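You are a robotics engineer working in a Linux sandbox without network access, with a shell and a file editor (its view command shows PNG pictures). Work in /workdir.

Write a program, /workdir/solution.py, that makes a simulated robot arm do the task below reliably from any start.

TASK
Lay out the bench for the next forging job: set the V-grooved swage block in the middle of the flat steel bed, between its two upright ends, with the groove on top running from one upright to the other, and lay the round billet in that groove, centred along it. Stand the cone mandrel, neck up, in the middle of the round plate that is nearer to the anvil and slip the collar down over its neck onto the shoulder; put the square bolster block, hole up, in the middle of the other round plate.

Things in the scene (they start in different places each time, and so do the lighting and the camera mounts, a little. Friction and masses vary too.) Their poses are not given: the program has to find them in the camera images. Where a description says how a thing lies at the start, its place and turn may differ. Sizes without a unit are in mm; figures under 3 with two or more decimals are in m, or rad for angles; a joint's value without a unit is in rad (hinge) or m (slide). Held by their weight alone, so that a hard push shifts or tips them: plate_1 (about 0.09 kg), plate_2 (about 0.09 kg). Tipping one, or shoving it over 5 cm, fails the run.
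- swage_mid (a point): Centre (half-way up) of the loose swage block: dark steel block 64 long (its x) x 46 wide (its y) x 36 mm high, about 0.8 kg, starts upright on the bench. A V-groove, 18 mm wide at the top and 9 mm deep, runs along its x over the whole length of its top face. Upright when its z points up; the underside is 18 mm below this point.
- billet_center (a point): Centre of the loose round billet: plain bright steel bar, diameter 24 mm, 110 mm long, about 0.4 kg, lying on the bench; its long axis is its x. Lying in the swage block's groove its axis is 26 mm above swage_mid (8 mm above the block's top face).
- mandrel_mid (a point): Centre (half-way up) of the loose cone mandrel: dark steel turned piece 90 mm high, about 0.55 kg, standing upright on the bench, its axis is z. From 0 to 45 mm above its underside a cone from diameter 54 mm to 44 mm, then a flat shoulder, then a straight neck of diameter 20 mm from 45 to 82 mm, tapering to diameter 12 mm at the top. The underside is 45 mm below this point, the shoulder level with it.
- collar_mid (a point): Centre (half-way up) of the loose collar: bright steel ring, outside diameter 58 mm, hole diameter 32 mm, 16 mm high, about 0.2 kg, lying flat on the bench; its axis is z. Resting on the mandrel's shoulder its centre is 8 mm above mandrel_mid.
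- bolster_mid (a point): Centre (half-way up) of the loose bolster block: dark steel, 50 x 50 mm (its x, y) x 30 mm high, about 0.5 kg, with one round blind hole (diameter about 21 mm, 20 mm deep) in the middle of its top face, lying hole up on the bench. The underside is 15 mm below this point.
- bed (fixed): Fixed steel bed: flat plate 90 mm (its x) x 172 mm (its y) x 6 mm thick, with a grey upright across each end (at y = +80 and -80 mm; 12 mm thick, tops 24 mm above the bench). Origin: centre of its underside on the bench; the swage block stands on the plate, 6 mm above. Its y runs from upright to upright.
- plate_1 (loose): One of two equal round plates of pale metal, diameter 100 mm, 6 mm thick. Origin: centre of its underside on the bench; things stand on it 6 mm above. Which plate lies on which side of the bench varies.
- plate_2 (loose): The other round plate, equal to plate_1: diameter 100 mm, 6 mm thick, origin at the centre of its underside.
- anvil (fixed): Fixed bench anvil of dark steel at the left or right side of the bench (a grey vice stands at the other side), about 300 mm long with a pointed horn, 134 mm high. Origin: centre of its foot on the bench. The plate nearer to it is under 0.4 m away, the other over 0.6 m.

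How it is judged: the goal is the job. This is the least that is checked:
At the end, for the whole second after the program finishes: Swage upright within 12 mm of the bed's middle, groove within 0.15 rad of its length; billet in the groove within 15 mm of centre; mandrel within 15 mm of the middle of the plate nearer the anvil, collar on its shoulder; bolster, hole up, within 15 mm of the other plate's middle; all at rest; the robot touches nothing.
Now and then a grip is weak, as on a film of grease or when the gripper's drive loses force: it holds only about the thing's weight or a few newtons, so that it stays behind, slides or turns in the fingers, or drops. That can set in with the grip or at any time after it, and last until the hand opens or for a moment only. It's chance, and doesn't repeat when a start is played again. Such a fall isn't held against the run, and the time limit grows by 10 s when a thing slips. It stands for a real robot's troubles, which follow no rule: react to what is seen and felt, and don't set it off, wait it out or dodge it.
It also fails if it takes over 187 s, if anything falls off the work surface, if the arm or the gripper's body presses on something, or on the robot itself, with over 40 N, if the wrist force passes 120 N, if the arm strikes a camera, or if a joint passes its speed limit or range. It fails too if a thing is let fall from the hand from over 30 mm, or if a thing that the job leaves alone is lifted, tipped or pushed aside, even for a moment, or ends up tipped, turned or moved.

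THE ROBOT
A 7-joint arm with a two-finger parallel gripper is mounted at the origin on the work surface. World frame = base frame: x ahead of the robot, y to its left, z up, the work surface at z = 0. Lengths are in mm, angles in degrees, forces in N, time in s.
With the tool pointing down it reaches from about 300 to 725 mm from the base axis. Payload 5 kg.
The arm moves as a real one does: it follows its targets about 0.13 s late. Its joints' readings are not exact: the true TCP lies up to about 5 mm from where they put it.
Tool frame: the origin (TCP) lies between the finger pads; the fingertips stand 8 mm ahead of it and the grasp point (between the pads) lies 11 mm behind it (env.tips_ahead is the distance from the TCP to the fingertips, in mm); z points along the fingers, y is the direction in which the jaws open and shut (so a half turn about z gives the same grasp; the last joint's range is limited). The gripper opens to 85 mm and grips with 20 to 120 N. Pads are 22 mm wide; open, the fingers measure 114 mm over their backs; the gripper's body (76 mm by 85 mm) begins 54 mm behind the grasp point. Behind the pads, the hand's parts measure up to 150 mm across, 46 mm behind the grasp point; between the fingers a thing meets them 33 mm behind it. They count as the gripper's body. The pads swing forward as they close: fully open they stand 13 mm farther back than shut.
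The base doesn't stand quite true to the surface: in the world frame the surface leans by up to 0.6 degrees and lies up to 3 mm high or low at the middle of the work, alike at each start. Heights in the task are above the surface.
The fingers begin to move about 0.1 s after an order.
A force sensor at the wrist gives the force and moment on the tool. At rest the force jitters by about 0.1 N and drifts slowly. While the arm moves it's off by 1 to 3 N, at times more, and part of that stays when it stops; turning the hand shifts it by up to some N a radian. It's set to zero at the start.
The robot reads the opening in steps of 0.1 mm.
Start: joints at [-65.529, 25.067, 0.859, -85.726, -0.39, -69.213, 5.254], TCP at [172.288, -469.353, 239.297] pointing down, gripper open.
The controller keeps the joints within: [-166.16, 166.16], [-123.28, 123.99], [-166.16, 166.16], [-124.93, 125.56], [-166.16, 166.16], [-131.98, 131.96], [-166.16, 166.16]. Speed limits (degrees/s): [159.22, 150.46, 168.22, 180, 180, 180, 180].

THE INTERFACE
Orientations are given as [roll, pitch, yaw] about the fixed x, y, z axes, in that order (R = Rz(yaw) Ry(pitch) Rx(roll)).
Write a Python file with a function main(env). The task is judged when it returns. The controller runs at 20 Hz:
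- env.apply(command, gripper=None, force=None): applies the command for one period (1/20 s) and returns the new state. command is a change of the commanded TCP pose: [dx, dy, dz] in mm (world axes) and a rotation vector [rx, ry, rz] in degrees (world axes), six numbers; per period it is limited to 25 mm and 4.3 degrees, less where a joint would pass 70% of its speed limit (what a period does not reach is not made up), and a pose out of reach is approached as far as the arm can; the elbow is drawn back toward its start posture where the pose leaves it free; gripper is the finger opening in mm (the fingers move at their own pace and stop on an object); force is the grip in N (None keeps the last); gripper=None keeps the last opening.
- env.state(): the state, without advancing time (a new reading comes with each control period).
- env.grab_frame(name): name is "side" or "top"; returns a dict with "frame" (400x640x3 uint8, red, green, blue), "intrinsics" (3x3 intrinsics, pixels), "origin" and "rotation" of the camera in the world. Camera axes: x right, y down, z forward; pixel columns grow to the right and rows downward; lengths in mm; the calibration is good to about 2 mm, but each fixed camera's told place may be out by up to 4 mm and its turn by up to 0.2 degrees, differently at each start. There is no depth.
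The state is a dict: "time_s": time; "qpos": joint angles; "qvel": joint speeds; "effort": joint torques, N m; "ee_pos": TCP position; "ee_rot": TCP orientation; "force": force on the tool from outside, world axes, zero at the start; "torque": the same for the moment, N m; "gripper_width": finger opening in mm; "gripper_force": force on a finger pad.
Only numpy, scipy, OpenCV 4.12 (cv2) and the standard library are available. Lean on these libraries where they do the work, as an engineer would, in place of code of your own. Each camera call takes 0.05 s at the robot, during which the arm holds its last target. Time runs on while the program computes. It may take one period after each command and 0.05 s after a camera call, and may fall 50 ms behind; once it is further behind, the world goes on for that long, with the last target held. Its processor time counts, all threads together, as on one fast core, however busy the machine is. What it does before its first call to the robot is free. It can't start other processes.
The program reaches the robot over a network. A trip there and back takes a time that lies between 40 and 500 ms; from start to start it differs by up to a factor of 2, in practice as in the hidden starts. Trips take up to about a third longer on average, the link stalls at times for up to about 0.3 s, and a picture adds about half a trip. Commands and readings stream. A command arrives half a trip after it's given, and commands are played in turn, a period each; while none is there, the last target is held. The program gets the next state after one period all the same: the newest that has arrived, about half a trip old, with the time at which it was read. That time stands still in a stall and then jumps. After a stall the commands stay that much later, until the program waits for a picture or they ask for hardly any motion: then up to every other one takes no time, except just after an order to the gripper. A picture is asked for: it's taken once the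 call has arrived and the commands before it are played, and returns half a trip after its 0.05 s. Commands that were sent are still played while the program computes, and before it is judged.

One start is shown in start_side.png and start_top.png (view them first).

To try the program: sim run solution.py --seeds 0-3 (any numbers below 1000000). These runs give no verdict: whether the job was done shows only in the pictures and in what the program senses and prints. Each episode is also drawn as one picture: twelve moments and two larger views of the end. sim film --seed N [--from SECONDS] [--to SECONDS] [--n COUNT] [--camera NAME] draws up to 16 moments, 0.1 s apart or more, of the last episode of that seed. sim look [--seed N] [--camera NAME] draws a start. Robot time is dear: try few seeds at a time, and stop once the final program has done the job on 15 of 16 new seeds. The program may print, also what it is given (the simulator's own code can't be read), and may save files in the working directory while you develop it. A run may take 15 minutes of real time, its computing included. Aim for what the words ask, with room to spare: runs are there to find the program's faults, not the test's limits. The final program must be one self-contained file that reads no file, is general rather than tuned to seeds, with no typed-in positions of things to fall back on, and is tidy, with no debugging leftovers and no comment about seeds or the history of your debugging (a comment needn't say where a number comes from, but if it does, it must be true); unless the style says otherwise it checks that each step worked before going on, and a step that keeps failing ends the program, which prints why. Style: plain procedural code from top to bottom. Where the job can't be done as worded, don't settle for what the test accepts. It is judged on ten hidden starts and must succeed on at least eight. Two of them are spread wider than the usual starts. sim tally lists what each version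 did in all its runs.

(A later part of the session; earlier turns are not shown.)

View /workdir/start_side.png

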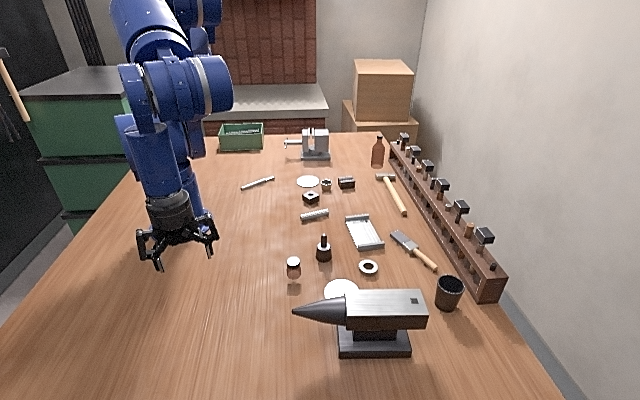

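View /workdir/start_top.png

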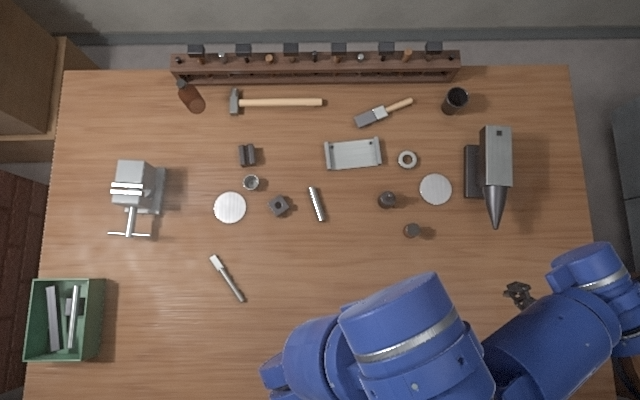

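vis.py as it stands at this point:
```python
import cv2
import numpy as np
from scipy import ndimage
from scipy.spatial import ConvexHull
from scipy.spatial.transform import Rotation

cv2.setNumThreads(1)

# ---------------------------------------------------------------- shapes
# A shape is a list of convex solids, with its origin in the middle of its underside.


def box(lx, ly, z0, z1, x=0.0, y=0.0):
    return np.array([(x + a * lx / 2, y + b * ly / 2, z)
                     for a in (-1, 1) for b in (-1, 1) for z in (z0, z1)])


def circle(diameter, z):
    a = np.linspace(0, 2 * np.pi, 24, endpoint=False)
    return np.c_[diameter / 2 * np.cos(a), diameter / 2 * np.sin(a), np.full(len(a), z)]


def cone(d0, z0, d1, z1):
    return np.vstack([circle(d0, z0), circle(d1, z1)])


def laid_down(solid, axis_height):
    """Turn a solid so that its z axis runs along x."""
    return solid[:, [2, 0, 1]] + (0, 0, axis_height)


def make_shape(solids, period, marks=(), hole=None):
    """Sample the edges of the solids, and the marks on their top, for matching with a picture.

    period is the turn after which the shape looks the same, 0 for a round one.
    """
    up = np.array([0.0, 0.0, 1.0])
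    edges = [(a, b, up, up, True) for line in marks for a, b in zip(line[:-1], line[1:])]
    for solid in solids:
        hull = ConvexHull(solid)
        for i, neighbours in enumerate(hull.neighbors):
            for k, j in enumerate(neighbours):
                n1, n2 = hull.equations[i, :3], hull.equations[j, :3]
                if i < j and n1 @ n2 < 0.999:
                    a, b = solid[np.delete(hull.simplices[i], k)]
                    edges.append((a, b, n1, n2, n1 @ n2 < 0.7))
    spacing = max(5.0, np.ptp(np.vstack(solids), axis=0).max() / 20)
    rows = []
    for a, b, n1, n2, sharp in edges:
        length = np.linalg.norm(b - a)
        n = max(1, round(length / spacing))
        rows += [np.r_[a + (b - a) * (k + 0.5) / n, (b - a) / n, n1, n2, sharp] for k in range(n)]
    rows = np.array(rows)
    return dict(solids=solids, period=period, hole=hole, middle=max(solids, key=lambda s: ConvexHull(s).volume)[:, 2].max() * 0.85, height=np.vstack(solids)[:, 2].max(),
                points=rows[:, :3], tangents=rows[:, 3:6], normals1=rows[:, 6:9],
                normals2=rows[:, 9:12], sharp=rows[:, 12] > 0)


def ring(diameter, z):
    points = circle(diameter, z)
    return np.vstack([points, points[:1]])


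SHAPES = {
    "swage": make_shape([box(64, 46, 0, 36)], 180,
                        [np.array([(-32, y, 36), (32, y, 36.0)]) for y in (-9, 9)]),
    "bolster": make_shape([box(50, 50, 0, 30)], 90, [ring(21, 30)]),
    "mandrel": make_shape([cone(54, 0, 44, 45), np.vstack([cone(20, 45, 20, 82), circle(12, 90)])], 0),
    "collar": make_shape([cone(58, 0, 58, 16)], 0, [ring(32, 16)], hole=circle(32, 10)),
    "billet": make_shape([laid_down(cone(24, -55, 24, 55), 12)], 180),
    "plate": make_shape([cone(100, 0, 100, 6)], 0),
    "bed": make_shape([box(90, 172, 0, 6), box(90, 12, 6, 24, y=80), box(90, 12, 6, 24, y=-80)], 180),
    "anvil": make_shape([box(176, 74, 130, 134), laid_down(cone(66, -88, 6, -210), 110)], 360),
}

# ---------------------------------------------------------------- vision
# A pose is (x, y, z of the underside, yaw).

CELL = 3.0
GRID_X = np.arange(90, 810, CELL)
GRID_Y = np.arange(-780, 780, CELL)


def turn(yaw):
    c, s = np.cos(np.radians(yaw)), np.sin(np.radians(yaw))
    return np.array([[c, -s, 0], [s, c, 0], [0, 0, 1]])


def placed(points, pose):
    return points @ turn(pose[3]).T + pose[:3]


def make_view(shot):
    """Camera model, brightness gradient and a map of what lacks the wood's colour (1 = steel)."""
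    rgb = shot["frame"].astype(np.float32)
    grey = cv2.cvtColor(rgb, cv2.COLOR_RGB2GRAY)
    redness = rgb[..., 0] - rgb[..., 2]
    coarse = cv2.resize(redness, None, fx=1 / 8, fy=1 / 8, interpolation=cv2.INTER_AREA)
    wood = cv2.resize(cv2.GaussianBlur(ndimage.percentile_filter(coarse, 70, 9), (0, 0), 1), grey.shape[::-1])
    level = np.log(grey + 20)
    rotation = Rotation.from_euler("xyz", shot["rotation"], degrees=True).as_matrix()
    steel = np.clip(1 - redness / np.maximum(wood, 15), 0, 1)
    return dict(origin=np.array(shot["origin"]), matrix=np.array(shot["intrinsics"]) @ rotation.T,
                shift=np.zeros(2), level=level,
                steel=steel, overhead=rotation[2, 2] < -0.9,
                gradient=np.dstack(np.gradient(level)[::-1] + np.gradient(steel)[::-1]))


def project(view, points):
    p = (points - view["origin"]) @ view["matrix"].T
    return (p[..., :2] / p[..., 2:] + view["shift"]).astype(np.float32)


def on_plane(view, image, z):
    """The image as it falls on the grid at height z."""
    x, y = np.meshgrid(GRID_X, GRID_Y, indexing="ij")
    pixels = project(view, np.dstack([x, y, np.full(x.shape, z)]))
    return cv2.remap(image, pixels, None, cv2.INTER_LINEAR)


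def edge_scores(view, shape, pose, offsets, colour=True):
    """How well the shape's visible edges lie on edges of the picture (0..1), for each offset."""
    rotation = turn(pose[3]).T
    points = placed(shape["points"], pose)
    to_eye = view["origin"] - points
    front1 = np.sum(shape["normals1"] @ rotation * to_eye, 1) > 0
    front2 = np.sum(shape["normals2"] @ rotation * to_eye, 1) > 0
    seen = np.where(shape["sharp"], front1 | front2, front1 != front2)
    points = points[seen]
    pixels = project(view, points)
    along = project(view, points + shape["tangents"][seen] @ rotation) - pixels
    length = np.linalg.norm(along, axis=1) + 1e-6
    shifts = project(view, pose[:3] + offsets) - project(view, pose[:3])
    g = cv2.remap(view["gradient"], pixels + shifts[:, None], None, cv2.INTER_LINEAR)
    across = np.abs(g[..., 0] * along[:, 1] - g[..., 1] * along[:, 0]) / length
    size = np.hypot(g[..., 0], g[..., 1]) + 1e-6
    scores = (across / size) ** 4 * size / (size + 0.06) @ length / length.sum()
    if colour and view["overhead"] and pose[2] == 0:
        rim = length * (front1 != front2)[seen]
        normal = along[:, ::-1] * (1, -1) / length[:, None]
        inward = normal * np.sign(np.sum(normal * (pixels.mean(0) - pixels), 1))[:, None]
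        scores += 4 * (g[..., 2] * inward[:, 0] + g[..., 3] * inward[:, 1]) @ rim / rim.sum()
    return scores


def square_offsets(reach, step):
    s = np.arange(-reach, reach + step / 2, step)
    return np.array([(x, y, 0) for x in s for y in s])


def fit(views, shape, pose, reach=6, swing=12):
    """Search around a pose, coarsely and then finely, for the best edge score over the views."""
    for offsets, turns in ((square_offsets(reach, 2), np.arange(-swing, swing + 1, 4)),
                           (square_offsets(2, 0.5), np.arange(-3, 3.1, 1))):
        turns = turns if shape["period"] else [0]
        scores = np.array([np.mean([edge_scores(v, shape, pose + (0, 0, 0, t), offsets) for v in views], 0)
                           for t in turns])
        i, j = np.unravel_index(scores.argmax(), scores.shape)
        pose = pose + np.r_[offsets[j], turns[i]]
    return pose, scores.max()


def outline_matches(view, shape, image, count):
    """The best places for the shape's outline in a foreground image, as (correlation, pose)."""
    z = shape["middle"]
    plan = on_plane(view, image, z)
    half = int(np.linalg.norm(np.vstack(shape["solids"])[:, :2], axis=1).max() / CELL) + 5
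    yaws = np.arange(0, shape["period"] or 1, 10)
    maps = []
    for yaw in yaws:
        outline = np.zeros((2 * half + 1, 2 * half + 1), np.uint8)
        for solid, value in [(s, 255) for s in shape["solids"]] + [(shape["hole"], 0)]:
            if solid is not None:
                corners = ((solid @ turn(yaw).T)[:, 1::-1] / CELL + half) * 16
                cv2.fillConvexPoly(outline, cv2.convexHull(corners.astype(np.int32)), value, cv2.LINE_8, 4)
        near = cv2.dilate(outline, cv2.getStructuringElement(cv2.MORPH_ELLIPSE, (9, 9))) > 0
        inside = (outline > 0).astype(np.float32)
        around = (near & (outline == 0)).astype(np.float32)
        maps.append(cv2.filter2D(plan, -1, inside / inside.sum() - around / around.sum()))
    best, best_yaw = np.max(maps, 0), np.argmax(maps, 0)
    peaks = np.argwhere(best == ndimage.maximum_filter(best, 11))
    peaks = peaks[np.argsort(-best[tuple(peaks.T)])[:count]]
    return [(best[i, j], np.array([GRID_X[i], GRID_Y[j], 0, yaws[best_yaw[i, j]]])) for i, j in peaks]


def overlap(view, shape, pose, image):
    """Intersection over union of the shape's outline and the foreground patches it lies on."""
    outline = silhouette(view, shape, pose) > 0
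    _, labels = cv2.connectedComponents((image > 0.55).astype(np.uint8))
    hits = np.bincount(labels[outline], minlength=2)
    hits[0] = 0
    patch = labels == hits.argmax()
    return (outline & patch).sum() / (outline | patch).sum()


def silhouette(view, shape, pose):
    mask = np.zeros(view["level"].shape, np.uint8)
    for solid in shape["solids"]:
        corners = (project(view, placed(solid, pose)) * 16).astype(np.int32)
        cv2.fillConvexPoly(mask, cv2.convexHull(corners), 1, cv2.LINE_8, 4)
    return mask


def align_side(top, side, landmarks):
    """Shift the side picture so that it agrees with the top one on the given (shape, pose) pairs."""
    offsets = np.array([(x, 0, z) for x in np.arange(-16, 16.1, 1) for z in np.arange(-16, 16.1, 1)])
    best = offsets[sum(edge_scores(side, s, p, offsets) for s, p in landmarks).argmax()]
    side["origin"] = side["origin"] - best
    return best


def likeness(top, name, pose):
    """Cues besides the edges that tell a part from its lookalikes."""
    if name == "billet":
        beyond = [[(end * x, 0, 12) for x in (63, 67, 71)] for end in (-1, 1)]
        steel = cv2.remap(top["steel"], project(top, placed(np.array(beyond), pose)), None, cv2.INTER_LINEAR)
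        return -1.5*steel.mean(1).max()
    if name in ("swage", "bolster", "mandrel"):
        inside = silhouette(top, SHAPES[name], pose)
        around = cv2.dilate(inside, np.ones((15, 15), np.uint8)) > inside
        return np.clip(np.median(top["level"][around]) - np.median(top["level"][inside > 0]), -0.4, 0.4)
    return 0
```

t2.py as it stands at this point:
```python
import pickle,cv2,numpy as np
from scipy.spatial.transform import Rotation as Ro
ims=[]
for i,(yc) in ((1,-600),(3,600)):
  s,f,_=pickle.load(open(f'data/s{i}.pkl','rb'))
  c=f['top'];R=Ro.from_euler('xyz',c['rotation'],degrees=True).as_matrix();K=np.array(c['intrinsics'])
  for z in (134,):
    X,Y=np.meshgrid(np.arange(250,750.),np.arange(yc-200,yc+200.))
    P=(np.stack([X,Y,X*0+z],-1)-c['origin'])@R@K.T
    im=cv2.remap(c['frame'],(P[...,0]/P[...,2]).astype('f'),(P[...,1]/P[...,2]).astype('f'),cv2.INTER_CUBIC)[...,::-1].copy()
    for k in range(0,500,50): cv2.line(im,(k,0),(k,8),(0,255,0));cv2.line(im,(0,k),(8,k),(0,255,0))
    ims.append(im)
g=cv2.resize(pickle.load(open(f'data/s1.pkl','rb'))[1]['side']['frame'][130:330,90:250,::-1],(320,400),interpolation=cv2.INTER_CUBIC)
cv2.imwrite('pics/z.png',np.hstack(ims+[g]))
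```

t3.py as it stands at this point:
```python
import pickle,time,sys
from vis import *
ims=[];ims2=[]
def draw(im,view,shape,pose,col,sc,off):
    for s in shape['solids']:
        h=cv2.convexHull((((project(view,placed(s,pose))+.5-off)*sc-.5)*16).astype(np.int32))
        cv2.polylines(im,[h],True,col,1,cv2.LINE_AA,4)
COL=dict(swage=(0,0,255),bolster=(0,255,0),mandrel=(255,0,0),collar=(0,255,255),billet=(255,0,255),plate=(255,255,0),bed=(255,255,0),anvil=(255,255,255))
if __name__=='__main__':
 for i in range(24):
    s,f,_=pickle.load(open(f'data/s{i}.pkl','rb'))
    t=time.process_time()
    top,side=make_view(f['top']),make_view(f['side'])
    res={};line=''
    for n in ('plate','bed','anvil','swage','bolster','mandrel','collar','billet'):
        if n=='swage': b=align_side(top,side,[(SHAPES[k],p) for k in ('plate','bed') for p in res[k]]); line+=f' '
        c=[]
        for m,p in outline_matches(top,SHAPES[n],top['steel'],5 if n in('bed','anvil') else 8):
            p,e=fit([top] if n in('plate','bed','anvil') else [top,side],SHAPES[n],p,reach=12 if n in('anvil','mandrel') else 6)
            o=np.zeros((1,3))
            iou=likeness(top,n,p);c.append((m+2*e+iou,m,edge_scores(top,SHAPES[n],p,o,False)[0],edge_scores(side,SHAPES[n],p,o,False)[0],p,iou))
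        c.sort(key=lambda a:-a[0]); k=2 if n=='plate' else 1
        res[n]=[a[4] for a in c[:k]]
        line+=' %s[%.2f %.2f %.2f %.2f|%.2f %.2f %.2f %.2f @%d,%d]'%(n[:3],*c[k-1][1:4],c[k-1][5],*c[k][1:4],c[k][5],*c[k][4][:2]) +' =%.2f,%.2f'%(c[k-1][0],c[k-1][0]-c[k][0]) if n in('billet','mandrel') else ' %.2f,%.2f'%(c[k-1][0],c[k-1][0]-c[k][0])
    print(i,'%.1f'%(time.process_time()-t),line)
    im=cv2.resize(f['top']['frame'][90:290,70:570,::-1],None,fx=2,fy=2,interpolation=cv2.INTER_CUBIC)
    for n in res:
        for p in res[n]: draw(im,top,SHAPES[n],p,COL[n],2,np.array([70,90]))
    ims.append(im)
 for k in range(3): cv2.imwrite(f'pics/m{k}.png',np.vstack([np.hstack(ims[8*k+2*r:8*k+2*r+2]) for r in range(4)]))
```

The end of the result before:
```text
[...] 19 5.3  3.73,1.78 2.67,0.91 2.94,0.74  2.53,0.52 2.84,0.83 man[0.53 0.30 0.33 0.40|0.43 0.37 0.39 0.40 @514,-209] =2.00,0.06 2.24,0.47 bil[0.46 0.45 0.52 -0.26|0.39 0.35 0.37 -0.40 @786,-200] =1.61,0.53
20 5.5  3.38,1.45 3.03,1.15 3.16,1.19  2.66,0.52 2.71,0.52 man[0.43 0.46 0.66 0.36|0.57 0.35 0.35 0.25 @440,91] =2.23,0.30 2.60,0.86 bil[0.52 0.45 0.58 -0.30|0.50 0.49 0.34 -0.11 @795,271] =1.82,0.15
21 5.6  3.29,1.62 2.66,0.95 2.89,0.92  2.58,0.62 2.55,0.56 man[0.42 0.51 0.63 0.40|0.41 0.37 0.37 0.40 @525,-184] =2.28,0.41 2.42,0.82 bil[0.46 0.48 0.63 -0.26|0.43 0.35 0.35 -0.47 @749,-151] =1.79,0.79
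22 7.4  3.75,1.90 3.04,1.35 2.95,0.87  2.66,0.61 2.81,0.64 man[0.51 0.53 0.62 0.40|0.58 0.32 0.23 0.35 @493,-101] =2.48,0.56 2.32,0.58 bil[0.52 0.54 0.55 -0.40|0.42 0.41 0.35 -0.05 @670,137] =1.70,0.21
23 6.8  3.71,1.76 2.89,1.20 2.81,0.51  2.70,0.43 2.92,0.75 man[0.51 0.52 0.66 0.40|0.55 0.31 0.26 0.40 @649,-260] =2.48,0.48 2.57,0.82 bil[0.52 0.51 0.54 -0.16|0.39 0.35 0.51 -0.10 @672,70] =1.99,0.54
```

```bash
cd /workdir; cat > solution.py <<'E'
"""Lay out the forging bench: swage and billet on the bed, mandrel and collar on the plate
nearer the anvil, bolster on the other plate.

The program repeats one cycle: look from the start pose, choose a part that is not yet in its
place, pick it up, carry it low and around the other things, and set it down by touch.
Lengths are in mm, angles in degrees. A part's pose is (x, y, height of its underside above
the bench, yaw) as the top camera sees it; a hand pose is (x, y, z, yaw) of the TCP.
"""
import cv2
import numpy as np
from scipy import ndimage, sparse
from scipy.sparse.csgraph import dijkstra
from scipy.spatial import ConvexHull
from scipy.spatial.transform import Rotation

cv2.setNumThreads(1)

PERIOD = 0.05
REACH = (300, 725)
TRAVEL_HEIGHT = 170
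GRIP_FORCE = 35
MAX_TRIES = 5
PLATE_THICKNESS = 6

# grips: the part's width between the pads for each turn of the hand relative to the part
# tips: height of the fingertips above the part's underside
# on, rise: what it belongs on, and how far above that thing's underside
ANY_TURN = range(0, 180, 15)
PARTS = {
    "bolster": dict(grips={0: 50, 90: 50}, tips=7, weight=4.9, on="far plate", rise=6),
    "swage": dict(grips={0: 46, 90: 64}, tips=10, weight=7.8, on="bed", rise=6),
    "mandrel": dict(grips=dict.fromkeys(ANY_TURN, 20), tips=52, weight=5.4, on="near plate", rise=6),
    "billet": dict(grips={0: 24}, tips=5, weight=3.9, on="swage", rise=32),
    "collar": dict(grips=dict.fromkeys(ANY_TURN, 58), tips=3.5, weight=2.0, on="mandrel", rise=45),
}


class JobFailed(Exception):
    """The job cannot go on."""


# ------------------------------------------------------------------ shapes
# A shape is a list of convex solids, with its origin in the middle of its underside.

def turn(yaw):
    c, s = np.cos(np.radians(yaw)), np.sin(np.radians(yaw))
    return np.array([[c, -s, 0], [s, c, 0], [0, 0, 1]])


def wrap(angle, period):
    return (angle + period / 2) % period - period / 2


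def placed(points, pose):
    return points @ turn(pose[3]).T + pose[:3]


def box(lx, ly, z0, z1, y=0):
    return np.array([(a * lx / 2, y + b * ly / 2, z) for a in (-1, 1) for b in (-1, 1) for z in (z0, z1)])


def circle(diameter, z):
    a = np.linspace(0, 2 * np.pi, 25)
    return np.c_[diameter / 2 * np.cos(a), diameter / 2 * np.sin(a), np.full(len(a), z)]


def turned(*sections):
    """A solid of revolution through the given (diameter, z) sections."""
    return np.vstack([circle(*section)[:-1] for section in sections])


def laid_down(solid, axis_height):
    """The solid with its z axis turned to run along x."""
    return solid[:, [2, 0, 1]] + (0, 0, axis_height)


def make_shape(solids, period, outline_z, marks=(), hole=None):
    """Sample the solids' edges, and the lines marked on their top, for matching with pictures.

    period: the turn after which the shape looks the same, 0 if it is round.
    outline_z: the height of the outline that is seen from above.
    """
    up = np.array([0.0, 0.0, 1.0])
    edges = [(a, b, up, up, True) for line in marks for a, b in zip(line[:-1], line[1:])]
    for solid in solids:
        hull = ConvexHull(solid)
        for i, neighbours in enumerate(hull.neighbors):
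            for k, j in enumerate(neighbours):
                n1, n2 = hull.equations[i, :3], hull.equations[j, :3]
                if i < j and n1 @ n2 < 0.999:
                    a, b = solid[np.delete(hull.simplices[i], k)]
                    edges.append((a, b, n1, n2, n1 @ n2 < 0.7))
    corners = np.vstack(solids)
    spacing = max(5.0, np.ptp(corners, axis=0).max() / 20)
    rows = []
    for a, b, n1, n2, sharp in edges:
        n = max(1, round(np.linalg.norm(b - a) / spacing))
        rows += [np.r_[a + (b - a) * (k + 0.5) / n, (b - a) / n, n1, n2, sharp] for k in range(n)]
    rows = np.array(rows)
    return dict(solids=solids, period=period, outline_z=outline_z, hole=hole,
                height=corners[:, 2].max(), radius=np.linalg.norm(corners[:, :2], axis=1).max(),
                points=rows[:, :3], tangents=rows[:, 3:6], normals1=rows[:, 6:9],
                normals2=rows[:, 9:12], sharp=rows[:, 12] > 0)


PLATE = make_shape([turned((100, 0), (100, 6))], 0, 6)
SHAPES = {
    "near plate": PLATE,
    "far plate": PLATE,
    "bed": make_shape([box(90, 172, 0, 6), box(90, 12, 6, 24, 80), box(90, 12, 6, 24, -80)], 180, 10),
    "anvil": make_shape([box(176, 74, 130, 134), laid_down(turned((66, -88), (6, -210)), 110)], 360, 128),
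    "collar": make_shape([turned((58, 0), (58, 16))], 0, 14, [circle(32, 16)], hole=circle(32, 10)),
    "bolster": make_shape([box(50, 50, 0, 30)], 90, 26, [circle(21, 30)]),
    "swage": make_shape([box(64, 46, 0, 36)], 180, 30,
                        [np.array([(-32.0, y, 36), (32.0, y, 36)]) for y in (-9, 9)]),
    "mandrel": make_shape([turned((54, 0), (44, 45)), turned((20, 45), (20, 82), (12, 90))], 0, 40),
    "billet": make_shape([laid_down(turned((24, -55), (24, 55)), 12)], 180, 14),
}

# ------------------------------------------------------------------ vision

CELL = 3.0
GRID = np.dstack(np.meshgrid(np.arange(90, 840, CELL), np.arange(-780, 780, CELL), indexing="ij"))
GRID_RADIUS = np.linalg.norm(GRID, axis=2)


def cell_of(xy):
    return (xy - GRID[0, 0]) / CELL


def disc(radius):
    return cv2.getStructuringElement(cv2.MORPH_ELLIPSE, (2 * radius + 1, 2 * radius + 1))


def fill_hull(image, corners, value):
    """Fill the convex hull of (column, row) corners."""
    cv2.fillConvexPoly(image, cv2.convexHull((corners * 16).astype(np.int32)), value, cv2.LINE_8, 4)


def make_view(shot):
    """Camera model, log brightness, and a map of what lacks the wood's colour (1 = steel)."""
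    rgb = shot["frame"].astype(np.float32)
    level = np.log(cv2.cvtColor(rgb, cv2.COLOR_RGB2GRAY) + 20)
    redness = rgb[..., 0] - rgb[..., 2]
    coarse = cv2.resize(redness, None, fx=1 / 8, fy=1 / 8, interpolation=cv2.INTER_AREA)
    wood = cv2.GaussianBlur(ndimage.percentile_filter(coarse, 70, 9), (0, 0), 1)
    steel = np.clip(1 - redness / np.maximum(cv2.resize(wood, level.shape[::-1]), 15), 0, 1)
    rotation = Rotation.from_euler("xyz", shot["rotation"], degrees=True).as_matrix()
    return dict(origin=np.array(shot["origin"]), matrix=np.array(shot["intrinsics"]) @ rotation.T,
                level=level, steel=steel,
                gradients=np.dstack(np.gradient(level)[::-1] + np.gradient(steel)[::-1]))


def project(view, points):
    p = (points - view["origin"]) @ view["matrix"].T
    return (p[..., :2] / p[..., 2:]).astype(np.float32)


def on_plane(view, image, z):
    """The image as it falls on the grid at height z."""
    pixels = project(view, np.dstack([GRID, np.full(GRID.shape[:2], z)]))
    return cv2.remap(image, pixels, None, cv2.INTER_LINEAR)


def silhouette(view, shape, pose):
    mask = np.zeros(view["level"].shape, np.uint8)
    for solid in shape["solids"]:
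        fill_hull(mask, project(view, placed(solid, pose)), 1)
    if shape["hole"] is not None:
        fill_hull(mask, project(view, placed(shape["hole"], pose)), 0)
    return mask


def edge_scores(view, shape, pose, offsets, colour=0):
    """For each offset of the pose, how well the shape's visible edges lie on the picture's (0..1).

    colour weighs an added score for a change from wood to steel across the outline.
    """
    rotation = turn(pose[3]).T
    points = placed(shape["points"], pose)
    to_eye = view["origin"] - points
    front1 = np.sum(shape["normals1"] @ rotation * to_eye, 1) > 0
    front2 = np.sum(shape["normals2"] @ rotation * to_eye, 1) > 0
    seen = np.where(shape["sharp"], front1 | front2, front1 != front2)
    pixels = project(view, points[seen])
    along = project(view, points[seen] + shape["tangents"][seen] @ rotation) - pixels
    length = np.linalg.norm(along, axis=1) + 1e-6
    inward = along[:, ::-1] * np.float32((1, -1)) / length[:, None]
    inward *= np.sign(np.sum(inward * (pixels.mean(0) - pixels), 1))[:, None]
    shifts = project(view, pose[:3] + offsets) - project(view, pose[:3])
    g = cv2.remap(view["gradients"], pixels + shifts[:, None], None, cv2.INTER_LINEAR)
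    size = np.hypot(g[..., 0], g[..., 1]) + 1e-6
    aligned = np.square(np.square((g[..., 0] * inward[:, 0] + g[..., 1] * inward[:, 1]) / size))
    scores = aligned * size / (size + 0.06) @ length / length.sum()
    if colour:
        rim = length * (front1 != front2)[seen]
        scores += colour * (g[..., 2] * inward[:, 0] + g[..., 3] * inward[:, 1]) @ rim / rim.sum()
    return scores


def edge_score(views, shape, pose):
    return np.mean([edge_scores(view, shape, pose, np.zeros((1, 3)))[0] for view in views])


def search(views, shape, pose, reach, step, turns):
    """The best pose on a grid around the given one. The first view is the top camera's."""
    steps = np.arange(-reach, reach + step / 2, step)
    offsets = np.array([(x, y, 0) for x in steps for y in steps])
    turns = turns if shape["period"] else [0]
    colours = (4 if pose[2] == 0 else 0, 0)
    scores = np.array([sum(edge_scores(view, shape, pose + (0, 0, 0, t), offsets, colour)
                           for view, colour in zip(views, colours)) for t in turns])
    i, j = np.unravel_index(scores.argmax(), scores.shape)
    return pose + np.r_[offsets[j], turns[i]]


def fit(views, shape, pose):
    reach = 12 if shape["height"] > 50 else 6
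    pose = search(views, shape, pose, reach, 1.5, (-8, -4, 0, 4, 8))
    return search(views, shape, pose, 1.5, 0.5, (-3, -2, -1, 0, 1, 2, 3))


def outline_matches(top, shape, foreground, allowed, count):
    """The poses on the allowed grid cells at which the shape's outline best fits the foreground."""
    plan = on_plane(top, foreground, shape["outline_z"])
    half = int(shape["radius"] / CELL) + 5
    yaws = np.arange(0, shape["period"] or 1, 10)
    maps = []
    for yaw in yaws:
        inside = np.zeros((2 * half + 1, 2 * half + 1), np.uint8)
        for solid, value in [(solid, 1) for solid in shape["solids"]] + [(shape["hole"], 0)]:
            if solid is not None:
                fill_hull(inside, (solid @ turn(yaw).T)[:, 1::-1] / CELL + half, value)
        around = cv2.dilate(inside, disc(4)) - inside
        maps.append(cv2.filter2D(plan, -1, np.float32(inside / inside.sum() - around / around.sum())))
    best, best_yaw = np.max(maps, 0), np.argmax(maps, 0)
    peaks = np.argwhere((best == ndimage.maximum_filter(best, 11)) & allowed & (best > 0.15))
    peaks = peaks[np.argsort(-best[tuple(peaks.T)])[:count]]
    return [np.r_[GRID[i, j], 0, yaws[best_yaw[i, j]]] for i, j in peaks]


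def match_score(views, name, pose, foreground):
    """The evidence that the named thing is at this pose: edges, outline and what sets it apart."""
    top, shape = views[0], SHAPES[name]
    inside = silhouette(top, shape, pose) > 0
    around = cv2.dilate(np.uint8(inside), disc(4)) > inside
    if not inside.any():
        return 0
    score = 2 * edge_score(views, shape, pose) + foreground[inside].mean() - foreground[around].mean()
    if name in ("swage", "bolster", "mandrel"):
        darkness = np.median(top["level"][around]) - np.median(top["level"][inside])
        score += np.clip(darkness, -0.3, 0.3) - 0.3
    if name == "billet":
        # A longer or a shorter bar shows at the ends.
        spots = np.array([[(end * x, 0, 12) for x in xs] for xs in ((64, 68, 72), (40, 44, 48)) for end in (-1, 1)])
        steel = cv2.remap(foreground, project(top, placed(spots, pose)), None, cv2.INTER_LINEAR).mean(1)
        score += steel[2:].min() - steel[:2].max() - 0.5
    return score


def ranked_fits(views, name, guesses, foreground):
    """Fit the named thing at each guessed pose; (score, pose) pairs, best first."""
    poses = [fit(views, SHAPES[name], guess) for guess in guesses]
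    return sorted(((match_score(views, name, pose, foreground), pose) for pose in poses), key=lambda f: -f[0])


def footprint(name, pose):
    """Height of the named thing over each grid cell."""
    heights = np.zeros(GRID.shape[:2], np.float32)
    for solid in sorted(SHAPES[name]["solids"], key=lambda s: s[:, 2].max()):
        corners = placed(solid, pose)
        fill_hull(heights, cell_of(corners[:, :2])[:, ::-1], float(corners[:, 2].max()))
    return heights


def clutter_heights(top, poses):
    """A cautious height map of the things that the job leaves alone."""
    known = sum(silhouette(top, SHAPES[name], pose) for name, pose in poses.items() if name != "anvil")
    unknown = cv2.dilate(np.uint8(known > 0), disc(3)) == 0
    steel = cv2.morphologyEx(np.uint8((top["steel"] > 0.55) & unknown), cv2.MORPH_OPEN, disc(1))
    brighter = top["level"] - cv2.medianBlur(np.uint8(top["level"] * 40), 41) / 40 > 0.2
    handles = cv2.morphologyEx(np.uint8(brighter & unknown), cv2.MORPH_OPEN, disc(2))
    heights = 25 * on_plane(top, np.float32(handles), 15).round()
    _, labels, stats, _ = cv2.connectedComponentsWithStats(steel)
    arm = np.unique(labels[-1])
    area = stats[:, cv2.CC_STAT_AREA]
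    half_width = ndimage.maximum(cv2.distanceTransform(steel, cv2.DIST_L2, 5), labels, range(len(area)))
    thing = (area > 25) & (np.arange(len(area)) > 0) & ~np.isin(np.arange(len(area)), arm)
    slender = area > 6 * np.square(half_width)
    for kind, planes, height in ((area > 700, (90,), 140), (~slender, (30, 55), 65), (slender, (12,), 25)):
        mask = np.float32((thing & kind)[labels])
        for z in planes:
            heights = np.maximum(heights, height * (on_plane(top, mask, z) > 0.3))
    return np.float32(heights)


def take_views(env, side_offset):
    top, side = make_view(env.grab_frame("top")), make_view(env.grab_frame("side"))
    side["origin"] = side["origin"] - side_offset
    return top, side


def survey(env):
    """Find everything in the first pictures."""
    views = top, side = take_views(env, 0)
    steel = top["steel"]

    def find(name, used_views, allowed, count):
        fits = ranked_fits(used_views, name, outline_matches(top, SHAPES[name], steel, allowed, count), steel)
        if not fits or fits[0][0] < 1.0:
            raise JobFailed(f"the {name} is not to be seen")
        return fits[0][1]

    def away_from(pose, distance):
        return np.linalg.norm(GRID - pose[:2], axis=2) > distance

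    free = (GRID_RADIUS > REACH[0] - 40) & (GRID_RADIUS < REACH[1] + 25)
    plates = [find("near plate", [top], free, 3)]
    plates.append(find("far plate", [top], free & away_from(plates[0], 90), 3))
    bed = find("bed", [top], free, 3)
    beside_one_plate = (away_from(plates[0], 500) != away_from(plates[1], 500)) & away_from(bed, 150)
    anvil = find("anvil", [top], beside_one_plate, 6)
    plates.sort(key=lambda plate: np.linalg.norm(plate[:2] - anvil[:2]))
    poses = {"near plate": plates[0], "far plate": plates[1], "bed": bed}

    # Shift the side camera so that it agrees with the top one on the plates and the bed.
    offsets = np.array([(x, 0, z) for x in range(-18, 19) for z in range(-18, 19)])
    side_offset = offsets[sum(edge_scores(side, SHAPES[n], p, offsets) for n, p in poses.items()).argmax()]
    side["origin"] = side["origin"] - side_offset

    bulky = cv2.morphologyEx(np.uint8(steel > 0.55), cv2.MORPH_OPEN, disc(13))
    free &= on_plane(top, cv2.dilate(bulky, disc(3)), 15) == 0
    for name in ("collar", "bolster", "swage", "mandrel", "billet"):
        poses[name] = find(name, views, free, 6)
        free &= away_from(poses[name], 35)
    return dict(poses=poses, clutter=clutter_heights(top, poses), side_offset=side_offset,
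                seen=dict.fromkeys(PARTS, (top, None)))


def goal_pose(poses, name):
    support = poses[PARTS[name]["on"]]
    return support + (0, 0, PARTS[name]["rise"], 90 if name == "swage" else 0)


def ground_under(poses, xy):
    """Height of what a part at xy would stand on: the bench, a plate or the bed."""
    cell = tuple(np.clip(cell_of(xy).round().astype(int), 0, np.array(GRID.shape[:2]) - 1))
    raised = any(footprint(name, poses[name])[cell] > 0 for name in ("near plate", "far plate", "bed"))
    return PLATE_THICKNESS * raised


def changes(top, before):
    """Where the top picture differs from an earlier one (0..1)."""
    difference = top["level"] - before["level"]
    difference = np.abs(difference - np.median(difference)) / 0.2 + np.abs(top["steel"] - before["steel"]) / 0.6
    return np.clip(cv2.GaussianBlur(difference, (0, 0), 1) - 0.25, 0, 1)


def look_again(env, scene, handled, before):
    """Find the part that was just handled, and any other that has been disturbed."""
    views = take_views(env, scene["side_offset"])
    top, poses = views[0], scene["poses"]
    changed = changes(top, before)
    for name in [handled] + [n for n in poses if n not in (handled, "bed")]:
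        shape = SHAPES[name]
        old = silhouette(top, shape, poses[name])
        if name != handled:
            uncovered = old > cv2.dilate(silhouette(top, SHAPES[handled], poses[handled]), disc(3))
            if name not in PARTS or PARTS[handled]["on"] == name:
                poses[name] = fit(views, shape, poses[name])
                continue
            if not uncovered.any() or changed[uncovered].mean() < 0.2:
                continue
        foreground = top["steel"] * np.maximum(changed, cv2.dilate(old, disc(2)))
        guesses = outline_matches(top, shape, foreground, GRID_RADIUS > REACH[0] - 80, 3)
        for guess in guesses:
            guess[2] = ground_under(poses, guess[:2])
        fits = ranked_fits(views, name, guesses + [poses[name], goal_pose(poses, name)], foreground)
        print(name, [(round(float(s), 2), p.round(1).tolist()) for s, p in fits])  # DEBUG
        if fits[0][0] < 0.9:
            raise JobFailed(f"the {name} is no longer to be seen upright")
        poses[name] = fits[0][1]
    return top


def in_place(poses, name):
    error = poses[name] - goal_pose(poses, name)
    aligned = name not in ("swage", "billet") or abs(wrap(error[3], 180)) < 5
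    return aligned and abs(error[2]) < 1 and np.linalg.norm(error[:2]) < (7 if name == "swage" else 9)


# ------------------------------------------------------------------ calibration on the job
# Two linear models are refined as the job goes on: the bench's height, from touching it, and
# the offset from camera to arm coordinates, from seeing where the parts were put down.

def linear_model(spreads):
    return dict(mean=np.zeros(len(spreads)), covariance=np.diag(np.square(spreads, dtype=float)))


def predict(model, row):
    return row @ model["mean"], np.sqrt(row @ model["covariance"] @ row)


def observe(model, row, value, noise):
    """A Kalman update."""
    expected, spread = predict(model, row)
    gain = model["covariance"] @ row / (spread ** 2 + noise ** 2)
    model["mean"] = model["mean"] + gain * (value - expected)
    model["covariance"] = model["covariance"] - np.outer(gain, row @ model["covariance"])


def plane_row(xy):
    return np.array([1, xy[0] - np.mean(REACH), xy[1]])


def offset_row(xy, direction):
    return np.kron(direction[:2], plane_row(xy))


def arm_xy(arm, pose):
    return pose[:2] + arm["offset"]["mean"].reshape(2, 3) @ plane_row(pose)


def learn_offset(arm, picked_at, grip, seen_at, release):
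    """The part was centred between the pads, and lay along them as it did when it was picked."""
    along_grip, (along_release, across_release) = turn(grip[3])[:2, 0], turn(release[3])[:2, :2].T
    was, now = grip[:2] - picked_at[:2], release[:2] - seen_at[:2]
    for row, value in ((offset_row(seen_at, across_release), now @ across_release),
                       (offset_row(seen_at, along_release) - offset_row(picked_at, along_grip),
                        now @ along_release - was @ along_grip)):
        expected, spread = predict(arm["offset"], row)
        print("  offset obs %.1f exp %.1f +- %.1f" % (value, expected, spread))  # DEBUG
        if abs(value - expected) < 3 * np.hypot(spread, 1.2):
            observe(arm["offset"], row, value, 1.2)


# ------------------------------------------------------------------ planning

def pad_retreat(opening):
    """How far the pads stand behind their shut position; they swing on 57 mm links."""
    return 56.5 - np.sqrt(56.8 ** 2 - (opening / 2 - 5.4) ** 2)


def hand_boxes(opening):
    """The hand as boxes: half size along the pads, half size across them, height above the tips."""
    half = opening / 2
    return [(12, half + 15, 0), (18, half + 22, 28), (20, max(half + 33, 66), 40), (42, 70, 70), (60, 70, 150)]


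def obstacles(scene, name):
    return np.max([scene["clutter"]] + [footprint(n, p) for n, p in scene["poses"].items() if n != name], 0)


def clearance(heights, xy, yaws, tips, opening):
    """For each yaw, the gap between the hand and the nearest thing that stands above its tips."""
    near = (np.linalg.norm(GRID - xy, axis=2) < 130) & (heights > tips - 2)
    gaps = []
    for yaw in yaws:
        local = np.abs((GRID[near] - xy) @ turn(yaw)[:2, :2])
        gap = 50.0
        for along, across, above in hand_boxes(opening):
            dx, dy = local[:, 0] - along, local[:, 1] - across
            flat = np.hypot(dx.clip(0), dy.clip(0)) + np.maximum(dx, dy).clip(None, 0)
            dz = tips + above - heights[near]
            gap = min(gap, np.where(dz > 0, np.hypot(flat.clip(0), 2 * dz), flat).min(initial=gap))
        gaps.append(gap)
    return np.array(gaps)


def azimuth(xy):
    return np.degrees(np.arctan2(xy[1], xy[0]))


def plan_move(scene, arm, name):
    """Choose the hand's yaw at both ends, and its opening, for the most room and the least turning."""
    part, poses = PARTS[name], scene["poses"]
    start, goal = poses[name], goal_pose(poses, name)
    heights = obstacles(scene, name)
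    beside_goal = np.where(footprint(part["on"], poses[part["on"]]) > 0, 0, heights)
    if name in ("swage", "billet"):
        swings = wrap(goal[3] - start[3], 180) + np.array([-180, 0, 180])
    else:
        swings = np.arange(-90, 91, 15)
    room_at_goal = {}
    plans = []
    for relative, width in part["grips"].items():
        if width not in room_at_goal:
            room_at_goal[width] = clearance(beside_goal, goal[:2], ANY_TURN, goal[2] + part["tips"], width + 16)
        for opening in (min(width + 30, 85), width + 18):
            yaw = wrap(start[3] + relative - azimuth(start), 180) + azimuth(start)
            room = clearance(heights, start[:2], [yaw], start[2] + part["tips"], opening)[0]
            for pick_yaw in (yaw - 180, yaw, yaw + 180):
                for place_yaw in pick_yaw + swings:
                    if max(abs(pick_yaw - azimuth(start)), abs(place_yaw - azimuth(goal))) > 145:
                        continue
                    goal_room = np.interp(place_yaw, ANY_TURN, room_at_goal[width], period=180)
                    unknown = predict(arm["offset"], offset_row(goal, turn(place_yaw)[:, 1]))[1]
                    value = (min(room, 20) + min(goal_room, 20) + 0.9 * (opening - width) / 2
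                             - 0.02 * abs(place_yaw - pick_yaw) - 0.01 * abs(pick_yaw - arm["park"][3])
                             + (-unknown if name == "collar" else unknown))
                    plans.append(dict(name=name, start=start, goal=goal, heights=heights, width=width,
                                      opening=opening, pick_yaw=pick_yaw, place_yaw=place_yaw,
                                      room=min(room, goal_room), value=value))
    return max(plans, key=lambda plan: plan["value"])


def carry_heights(plan):
    """For each grid cell, how high the part's underside must be for it and the hand to pass."""
    name, tips = plan["name"], PARTS[plan["name"]]["tips"]
    part_turn = plan["start"][3] - plan["pick_yaw"]
    bodies = [(np.vstack(SHAPES[name]["solids"]) @ turn(part_turn).T, 0)]
    bodies += [(box(2 * along, 2 * across, 0, 0), tips + above) for along, across, above in hand_boxes(plan["width"])]
    needed = np.full(GRID.shape[:2], 20, np.float32)
    for corners, above in bodies:
        swept = np.zeros((81, 81), np.uint8)
        for yaw in np.linspace(plan["pick_yaw"], plan["place_yaw"], 9):
            fill_hull(swept, (corners @ turn(yaw).T)[:, 1::-1] / CELL + 40, 1)
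        needed = np.maximum(needed, cv2.dilate(plan["heights"], cv2.dilate(swept, disc(3))) - above + 18)
    return needed


def carry_route(plan):
    """Waypoints (x, y, underside height) that keep the part low by going around things."""
    needed = carry_heights(plan)
    stride = 3
    cost = 1 + (cv2.GaussianBlur(needed, (0, 0), 4) - 20) / 10
    cost += 50 * ((GRID_RADIUS < REACH[0] + 10) | (GRID_RADIUS > REACH[1] - 25))
    cost = cost[::stride, ::stride]
    index = np.arange(cost.size).reshape(cost.shape)
    links = [(index[1:], index[:-1], 1), (index[:, 1:], index[:, :-1], 1),
             (index[1:, 1:], index[:-1, :-1], 2 ** 0.5), (index[1:, :-1], index[:-1, 1:], 2 ** 0.5)]
    graph = sum(sparse.csr_matrix((length * (cost.flat[a] + cost.flat[b]).ravel(), (a.ravel(), b.ravel())),
                                  shape=(cost.size, cost.size)) for a, b, length in links)
    first, last = (index[tuple((cell_of(plan[end][:2]) / stride).round().astype(int))] for end in ("start", "goal"))
    _, towards_goal = dijkstra(graph, directed=False, indices=last, return_predecessors=True)
    nodes = [first]
    while nodes[-1] != last:
        nodes.append(towards_goal[nodes[-1]])
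    points = GRID[::stride, ::stride].reshape(-1, 2)[nodes[1:-1]]
    points = np.vstack([[plan["start"][:2]] * 8, points, [plan["goal"][:2]] * 8])
    points = ndimage.gaussian_filter1d(points, 2.5, axis=0, mode="nearest")
    z = ndimage.map_coordinates(ndimage.maximum_filter(needed, 3), cell_of(points).T, order=1)
    distance = np.r_[0, np.cumsum(np.linalg.norm(np.diff(points, axis=0), axis=1))]
    z = np.max(z - 1.2 * np.abs(distance[:, None] - distance), axis=1)
    return np.c_[points, z], distance / max(distance[-1], 1e-6)


# ------------------------------------------------------------------ motion

def step(env, arm, target, gripper=None):
    """Command a hand pose for one period."""
    change = target - arm["pose"]
    arm["pose"] = np.array(target, float)
    arm["state"] = env.apply(np.r_[change[:3], 0, 0, change[3]], gripper, GRIP_FORCE)
    arm["lift"] = arm["lift"][-4:] + [arm["state"]["force"][2]]
    return arm["state"]


def wait(env, arm, seconds):
    for _ in range(round(seconds / PERIOD)):
        step(env, arm, arm["pose"])


def follow(env, arm, waypoints, speed, stop=None):
    """Move through the hand poses with smooth ramps; False if stop(arm) ended the move."""
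    path = np.vstack([arm["pose"], waypoints])
    legs = np.diff(path, axis=0)
    times = np.maximum(np.linalg.norm(legs[:, :3], axis=1) / speed, np.abs(legs[:, 3]) / 75)
    times = np.r_[0, np.cumsum(times + 1e-9)]
    ticks = np.arange(0, times[-1] + PERIOD, PERIOD)
    ramp = 4 + round(speed / 80)
    progress = np.convolve(np.r_[ticks, [ticks[-1]] * ramp], np.ones(ramp) / ramp)[1:len(ticks) + ramp]
    for t in progress:
        step(env, arm, np.array([np.interp(t, times, column) for column in path.T]))
        if stop and stop(arm):
            return False
    return True


def measured_pose(arm):
    state = arm["state"]
    return np.r_[state["ee_pos"], arm["pose"][3] + wrap(state["ee_rot"][2] - arm["pose"][3], 360)]


def settle(env, arm, tolerance=1.0):
    """Wait for the arm to come to rest on its target, making up any motion that was cut short."""
    target = arm["pose"]
    for _ in range(3):
        for _ in range(30):
            state = step(env, arm, target)
            if np.abs(measured_pose(arm) - target).max() < tolerance and np.abs(state["qvel"]).max() < 2 * tolerance:
                return
        arm["pose"] = measured_pose(arm)
        follow(env, arm, [target], 100)
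    raise JobFailed(f"the arm does not reach {target.round()}")


def at_height(arm, z):
    return np.r_[arm["pose"][:2], z, arm["pose"][3]]


def travel(env, arm, target):
    """Rise clear of everything and swing about the base to the target."""
    start = at_height(arm, max(arm["pose"][2], TRAVEL_HEIGHT))
    share = np.linspace(0, 1, 20)
    angle = np.radians(azimuth(start) + share * (azimuth(target) - azimuth(start)))
    radius = np.interp(share, (0, 1), (np.linalg.norm(start[:2]), np.linalg.norm(target[:2])))
    arc = np.c_[radius * np.cos(angle), radius * np.sin(angle), start[2:] + np.outer(share, target[2:] - start[2:])]
    if arm["pose"][2] < start[2]:
        follow(env, arm, [start], 220)
    follow(env, arm, arc, 430)


def vertical_force(arm):
    return np.median(arm["lift"])


def creep_down(env, arm, lowest, threshold, lead):
    """Lower the hand until the vertical force passes the threshold; the height there, or None.

    The command never runs more than lead mm ahead of the readings, which bounds the contact
    force however late they come.
    """
    for _ in range(500):
        state = arm["state"]
        z = state["ee_pos"][2]
        if state["force"][2] > threshold:
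            step(env, arm, at_height(arm, z + 0.2))
            return z
        if z < lowest:
            break
        step(env, arm, at_height(arm, np.clip(z - lead, arm["pose"][2] - lead / 6, arm["pose"][2])))
    return None


def set_fingers(env, arm, opening):
    """Move the fingers and wait until they have stopped; their opening then."""
    widths = [step(env, arm, arm["pose"], opening)["gripper_width"]]
    started = arm["state"]["time_s"]
    while arm["state"]["time_s"] < started + 2.5:
        last = arm["state"]["time_s"]
        state = step(env, arm, arm["pose"])
        if state["time_s"] > last:
            widths.append(state["gripper_width"])
        arrived = abs(widths[-1] - opening) < 1.5
        if arrived or (abs(widths[-1] - widths[0]) > 2 and len(widths) > 4 and np.ptp(widths[-4:]) < 0.3):
            break
    return widths[-1]


def tcp_height(env, arm, xy, tips, opening):
    """The TCP height that puts the fingertips this far above the bench."""
    return predict(arm["bench"], plane_row(xy))[0] + tips + env.tips_ahead - pad_retreat(opening)


def descend(env, arm, z, speed, threshold):
    """Lower the hand to z; if it meets something on the way, stop there and return False."""
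    if follow(env, arm, [at_height(arm, z)], speed, lambda a: a["state"]["force"][2] > threshold):
        for _ in range(20):
            state = step(env, arm, arm["pose"])
            if state["force"][2] > threshold:
                break
            if state["ee_pos"][2] < z + 0.7:
                return True
        else:
            return True
    step(env, arm, at_height(arm, min(arm["state"]["ee_pos"][2], arm["pose"][2] + 24)))
    return False


# ------------------------------------------------------------------ handling a part
# Each of these steps returns None if it worked, or else says what went wrong.

def pick(env, arm, plan):
    name, start, opening = plan["name"], plan["start"], plan["opening"]
    part, xy = PARTS[name], arm_xy(arm, start)
    step(env, arm, arm["pose"], opening)
    travel(env, arm, np.r_[xy, TRAVEL_HEIGHT, plan["pick_yaw"]])
    above = tcp_height(env, arm, xy, start[2] + SHAPES[name]["height"] + 15, opening)
    follow(env, arm, [at_height(arm, above)], 200)
    settle(env, arm, 1.5)
    empty = vertical_force(arm)

    doubt = predict(arm["bench"], plane_row(xy))[1]
    feel_bench = name != "mandrel" and start[2] == 0 and doubt > 0.8
    on_bench = tcp_height(env, arm, xy, 0, opening)
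    if feel_bench:
        if not descend(env, arm, on_bench + 2 * doubt + 1.5, 60, empty + 8):
            return "the fingers met something on the way down"
        contact = creep_down(env, arm, on_bench - 3 * doubt - 3, empty + 4, 1.0)
        if contact is None:
            return "the fingers did not find the bench"
        bench = predict(arm["bench"], plane_row(xy))[0] + contact - on_bench
        print("  touch %.1f expected %.1f +- %.1f" % (bench, bench - contact + on_bench, doubt), xy.round())  # DEBUG
        observe(arm["bench"], plane_row(xy), bench, 0.5)
    z = tcp_height(env, arm, xy, start[2] + part["tips"], plan["width"])
    if feel_bench:
        follow(env, arm, [at_height(arm, z)], 60)
    elif not descend(env, arm, z, 60, empty + 8):
        return "the fingers met something on the way down"
    settle(env, arm)
    plan["empty"] = vertical_force(arm)
    plan["held"] = set_fingers(env, arm, 0)
    plan["grip"] = measured_pose(arm)
    print("  held", round(plan["held"], 1), arm["state"]["gripper_force"], arm["state"]["force"].round(1))  # DEBUG
    if abs(plan["held"] - plan["width"]) > 4:
        return f"the fingers closed to {plan['held']:.0f} mm"
    return None


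def grip_lost(arm, plan):
    return arm["state"]["gripper_width"] < plan["held"] - 4


def carry(env, arm, plan):
    part = PARTS[plan["name"]]
    route, share = carry_route(plan)
    waypoints = np.array([
        np.r_[arm_xy(arm, point), tcp_height(env, arm, point, point[2] + part["tips"], plan["width"]),
              plan["pick_yaw"] + s * (plan["place_yaw"] - plan["pick_yaw"])] for point, s in zip(route, share)])
    print("  route z", route[::4, 2].round().tolist())  # DEBUG
    if not follow(env, arm, [at_height(arm, waypoints[0, 2])], 90, lambda a: grip_lost(a, plan)):
        return "it slipped out as it was lifted"
    settle(env, arm, 2.5)
    weight = plan["empty"] - vertical_force(arm)
    print("  weight %.1f" % weight)  # DEBUG
    if grip_lost(arm, plan) or weight < 0.4 * part["weight"]:
        return "it stayed behind"

    def let_go(a):
        return grip_lost(a, plan) or (weight > 3.5 and plan["empty"] - max(vertical_force(a), -99) < 0.25 * weight)

    if not follow(env, arm, waypoints, 170, let_go):
        return "it slipped on the way"
    settle(env, arm)
    return "it slipped on the way" if grip_lost(arm, plan) else None


def set_down(env, arm, plan):
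    name, goal = plan["name"], plan["goal"]
    seated = tcp_height(env, arm, goal, goal[2] + PARTS[name]["tips"], plan["width"])
    doubt = predict(arm["bench"], plane_row(goal) - plane_row(plan["start"]))[1]
    resting = vertical_force(arm) + PARTS[name]["weight"] + 5
    if descend(env, arm, seated + 1.5 * doubt + 2, 40, resting):
        contact = creep_down(env, arm, seated - 3 * doubt - 5, resting, 1.4)
    else:
        contact = arm["pose"][2]
    print("  contact", contact and round(contact - seated, 1), "doubt %.1f" % doubt, arm["state"]["force"].round(1))  # DEBUG
    if grip_lost(arm, plan):
        return "it slipped out as it was lowered"
    if contact is None:
        return "it did not touch down"
    wait(env, arm, 0.2)
    plan["release"] = measured_pose(arm)
    return None if abs(contact - seated) < 3 * doubt + 3 else "it touched down too high"


def move_part(env, arm, plan):
    trouble = pick(env, arm, plan) or carry(env, arm, plan) or set_down(env, arm, plan)
    set_fingers(env, arm, min(plan["width"] + 16, 85))
    travel(env, arm, arm["park"])
    settle(env, arm, 8)
    return trouble


# ------------------------------------------------------------------ the job

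def next_move(scene, arm):
    """The plan for the next part that is out of place, putting off a cramped one; None when done."""
    poses = scene["poses"]
    ready = [name for name, part in PARTS.items()
             if not in_place(poses, name) and (part["on"] not in PARTS or in_place(poses, part["on"]))]
    plans = []
    for name in ready:
        plans.append(plan_move(scene, arm, name))
        if plans[-1]["room"] > 10:
            break
    return max(plans, key=lambda plan: plan["room"], default=None)


def lay_out_bench(env):
    state = env.state()
    park = np.r_[state["ee_pos"], state["ee_rot"][2]]
    arm = dict(park=park, pose=park.copy(), state=state, lift=[],
               bench=linear_model((2.5, 0.008, 0.008)), offset=linear_model((4, 0.005, 0.005) * 2))
    scene = survey(env)
    top = scene["seen"]["swage"][0]
    tries = dict.fromkeys(PARTS, 0)
    while (plan := next_move(scene, arm)) is not None:
        name = plan["name"]
        tries[name] += 1
        if tries[name] > MAX_TRIES:
            raise JobFailed(f"the {name} is still out of place after {MAX_TRIES} tries")
        if not REACH[0] - 40 < np.linalg.norm(plan["start"][:2]) < REACH[1] + 25:
            raise JobFailed(f"the {name} is out of reach")
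        print("%.1f" % env.state()["time_s"], {k: np.round(plan[k], 1).tolist() for k in ("start", "goal", "opening", "pick_yaw", "place_yaw", "room")})  # DEBUG
        trouble = move_part(env, arm, plan)
        top = look_again(env, scene, name, top)
        poses = scene["poses"]
        if trouble is None and name != "collar":
            learn_offset(arm, plan["start"], plan["grip"], poses[name], plan["release"])
        miss = np.linalg.norm((poses[name] - goal_pose(poses, name))[:2])
        print(f"{name}: {trouble or 'set down'}; seen {miss:.1f} mm from its place")
    print({n: (p - goal_pose(poses, n)).round(1).tolist() for n, p in poses.items() if n in PARTS})  # DEBUG


def main(env):
    try:
        lay_out_bench(env)
        print("The bench is laid out.")
    except JobFailed as reason:
        print(f"Stopped: {reason}.")
E
cat > t4.py <<'E'
import pickle,time,sys,types
from solution import *
import solution as S
COL={'swage':(0,0,255),'bolster':(0,255,0),'mandrel':(255,0,0),'collar':(0,255,255),'billet':(255,0,255),'near plate':(0,128,255),'far plate':(255,255,0),'bed':(255,255,0)}
def draw(im,view,shape,pose,col,sc,off):
    for s in shape['solids']:
        h=cv2.convexHull((((project(view,placed(s,pose))+.5-off)*sc-.5)*16).astype(np.int32))
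        cv2.polylines(im,[h],True,col,1,cv2.LINE_AA,4)
if __name__=='__main__':
 rf=S.ranked_fits
 def rf2(v,n,g,f):
    r=rf(v,n,g,f); o=[x[0] for x in r if np.linalg.norm(x[1][:2]-r[0][1][:2])>(100 if n=='anvil' else 20)]
    if 'plate' not in n and n!='bed': print('%s %.2f/%.2f'%(n[:3],r[0][0],r[0][0]-(o+[0])[0]),end=' ')
    return r
 S.ranked_fits=rf2
 ims=[];hs=[]
 for i in range(24):
    s,f,_=pickle.load(open(f'data/s{i}.pkl','rb'))
    env=types.SimpleNamespace(grab_frame=lambda n:f[n]); print(i,end=' ')
    t=time.process_time(); sc=survey(env); t1=time.process_time()-t
    arm=dict(park=np.r_[172,-469,239,-70],offset=linear_model((4,.005,.005)*2))
    top=make_view(f['top'])
    im=cv2.resize(f['top']['frame'][70:290,70:570,::-1],None,fx=1.3,fy=1.3,interpolation=cv2.INTER_CUBIC)
    for n,p in sc['poses'].items(): draw(im,top,SHAPES[n],p,COL[n],1.3,np.array([70,70]))
    ims.append(im)
    h=cv2.applyColorMap(np.uint8(obstacles(sc,None)*1.8),cv2.COLORMAP_JET)
    t=time.process_time();rooms=[]
    for n in PARTS:
        pl=plan_move(sc,arm,n); r,_=carry_route(pl); rooms.append('%d(%d,z%d)'%(pl['room'],pl['opening']-pl['width'],r[:,2].mean()))
        cv2.polylines(h,[cell_of(r[:,:2])[:,::-1].astype(np.int32)],False,(255,255,255))
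        sc['poses'][n]=pl['goal']
    hs.append(h[::-1,::-1])
    print('t %.1f %.1f'%(t1,time.process_time()-t),*rooms)
 for k in range(2):
    cv2.imwrite(f'pics/m{k}.png',np.vstack([np.hstack(ims[12*k+3*r:12*k+3*r+3]) for r in range(4)]))
 cv2.imwrite(f'pics/h.png',np.vstack([np.hstack(hs[4*r:4*r+4]) for r in range(6)]))
E
OMP_NUM_THREADS=1 python3 t4.py
```

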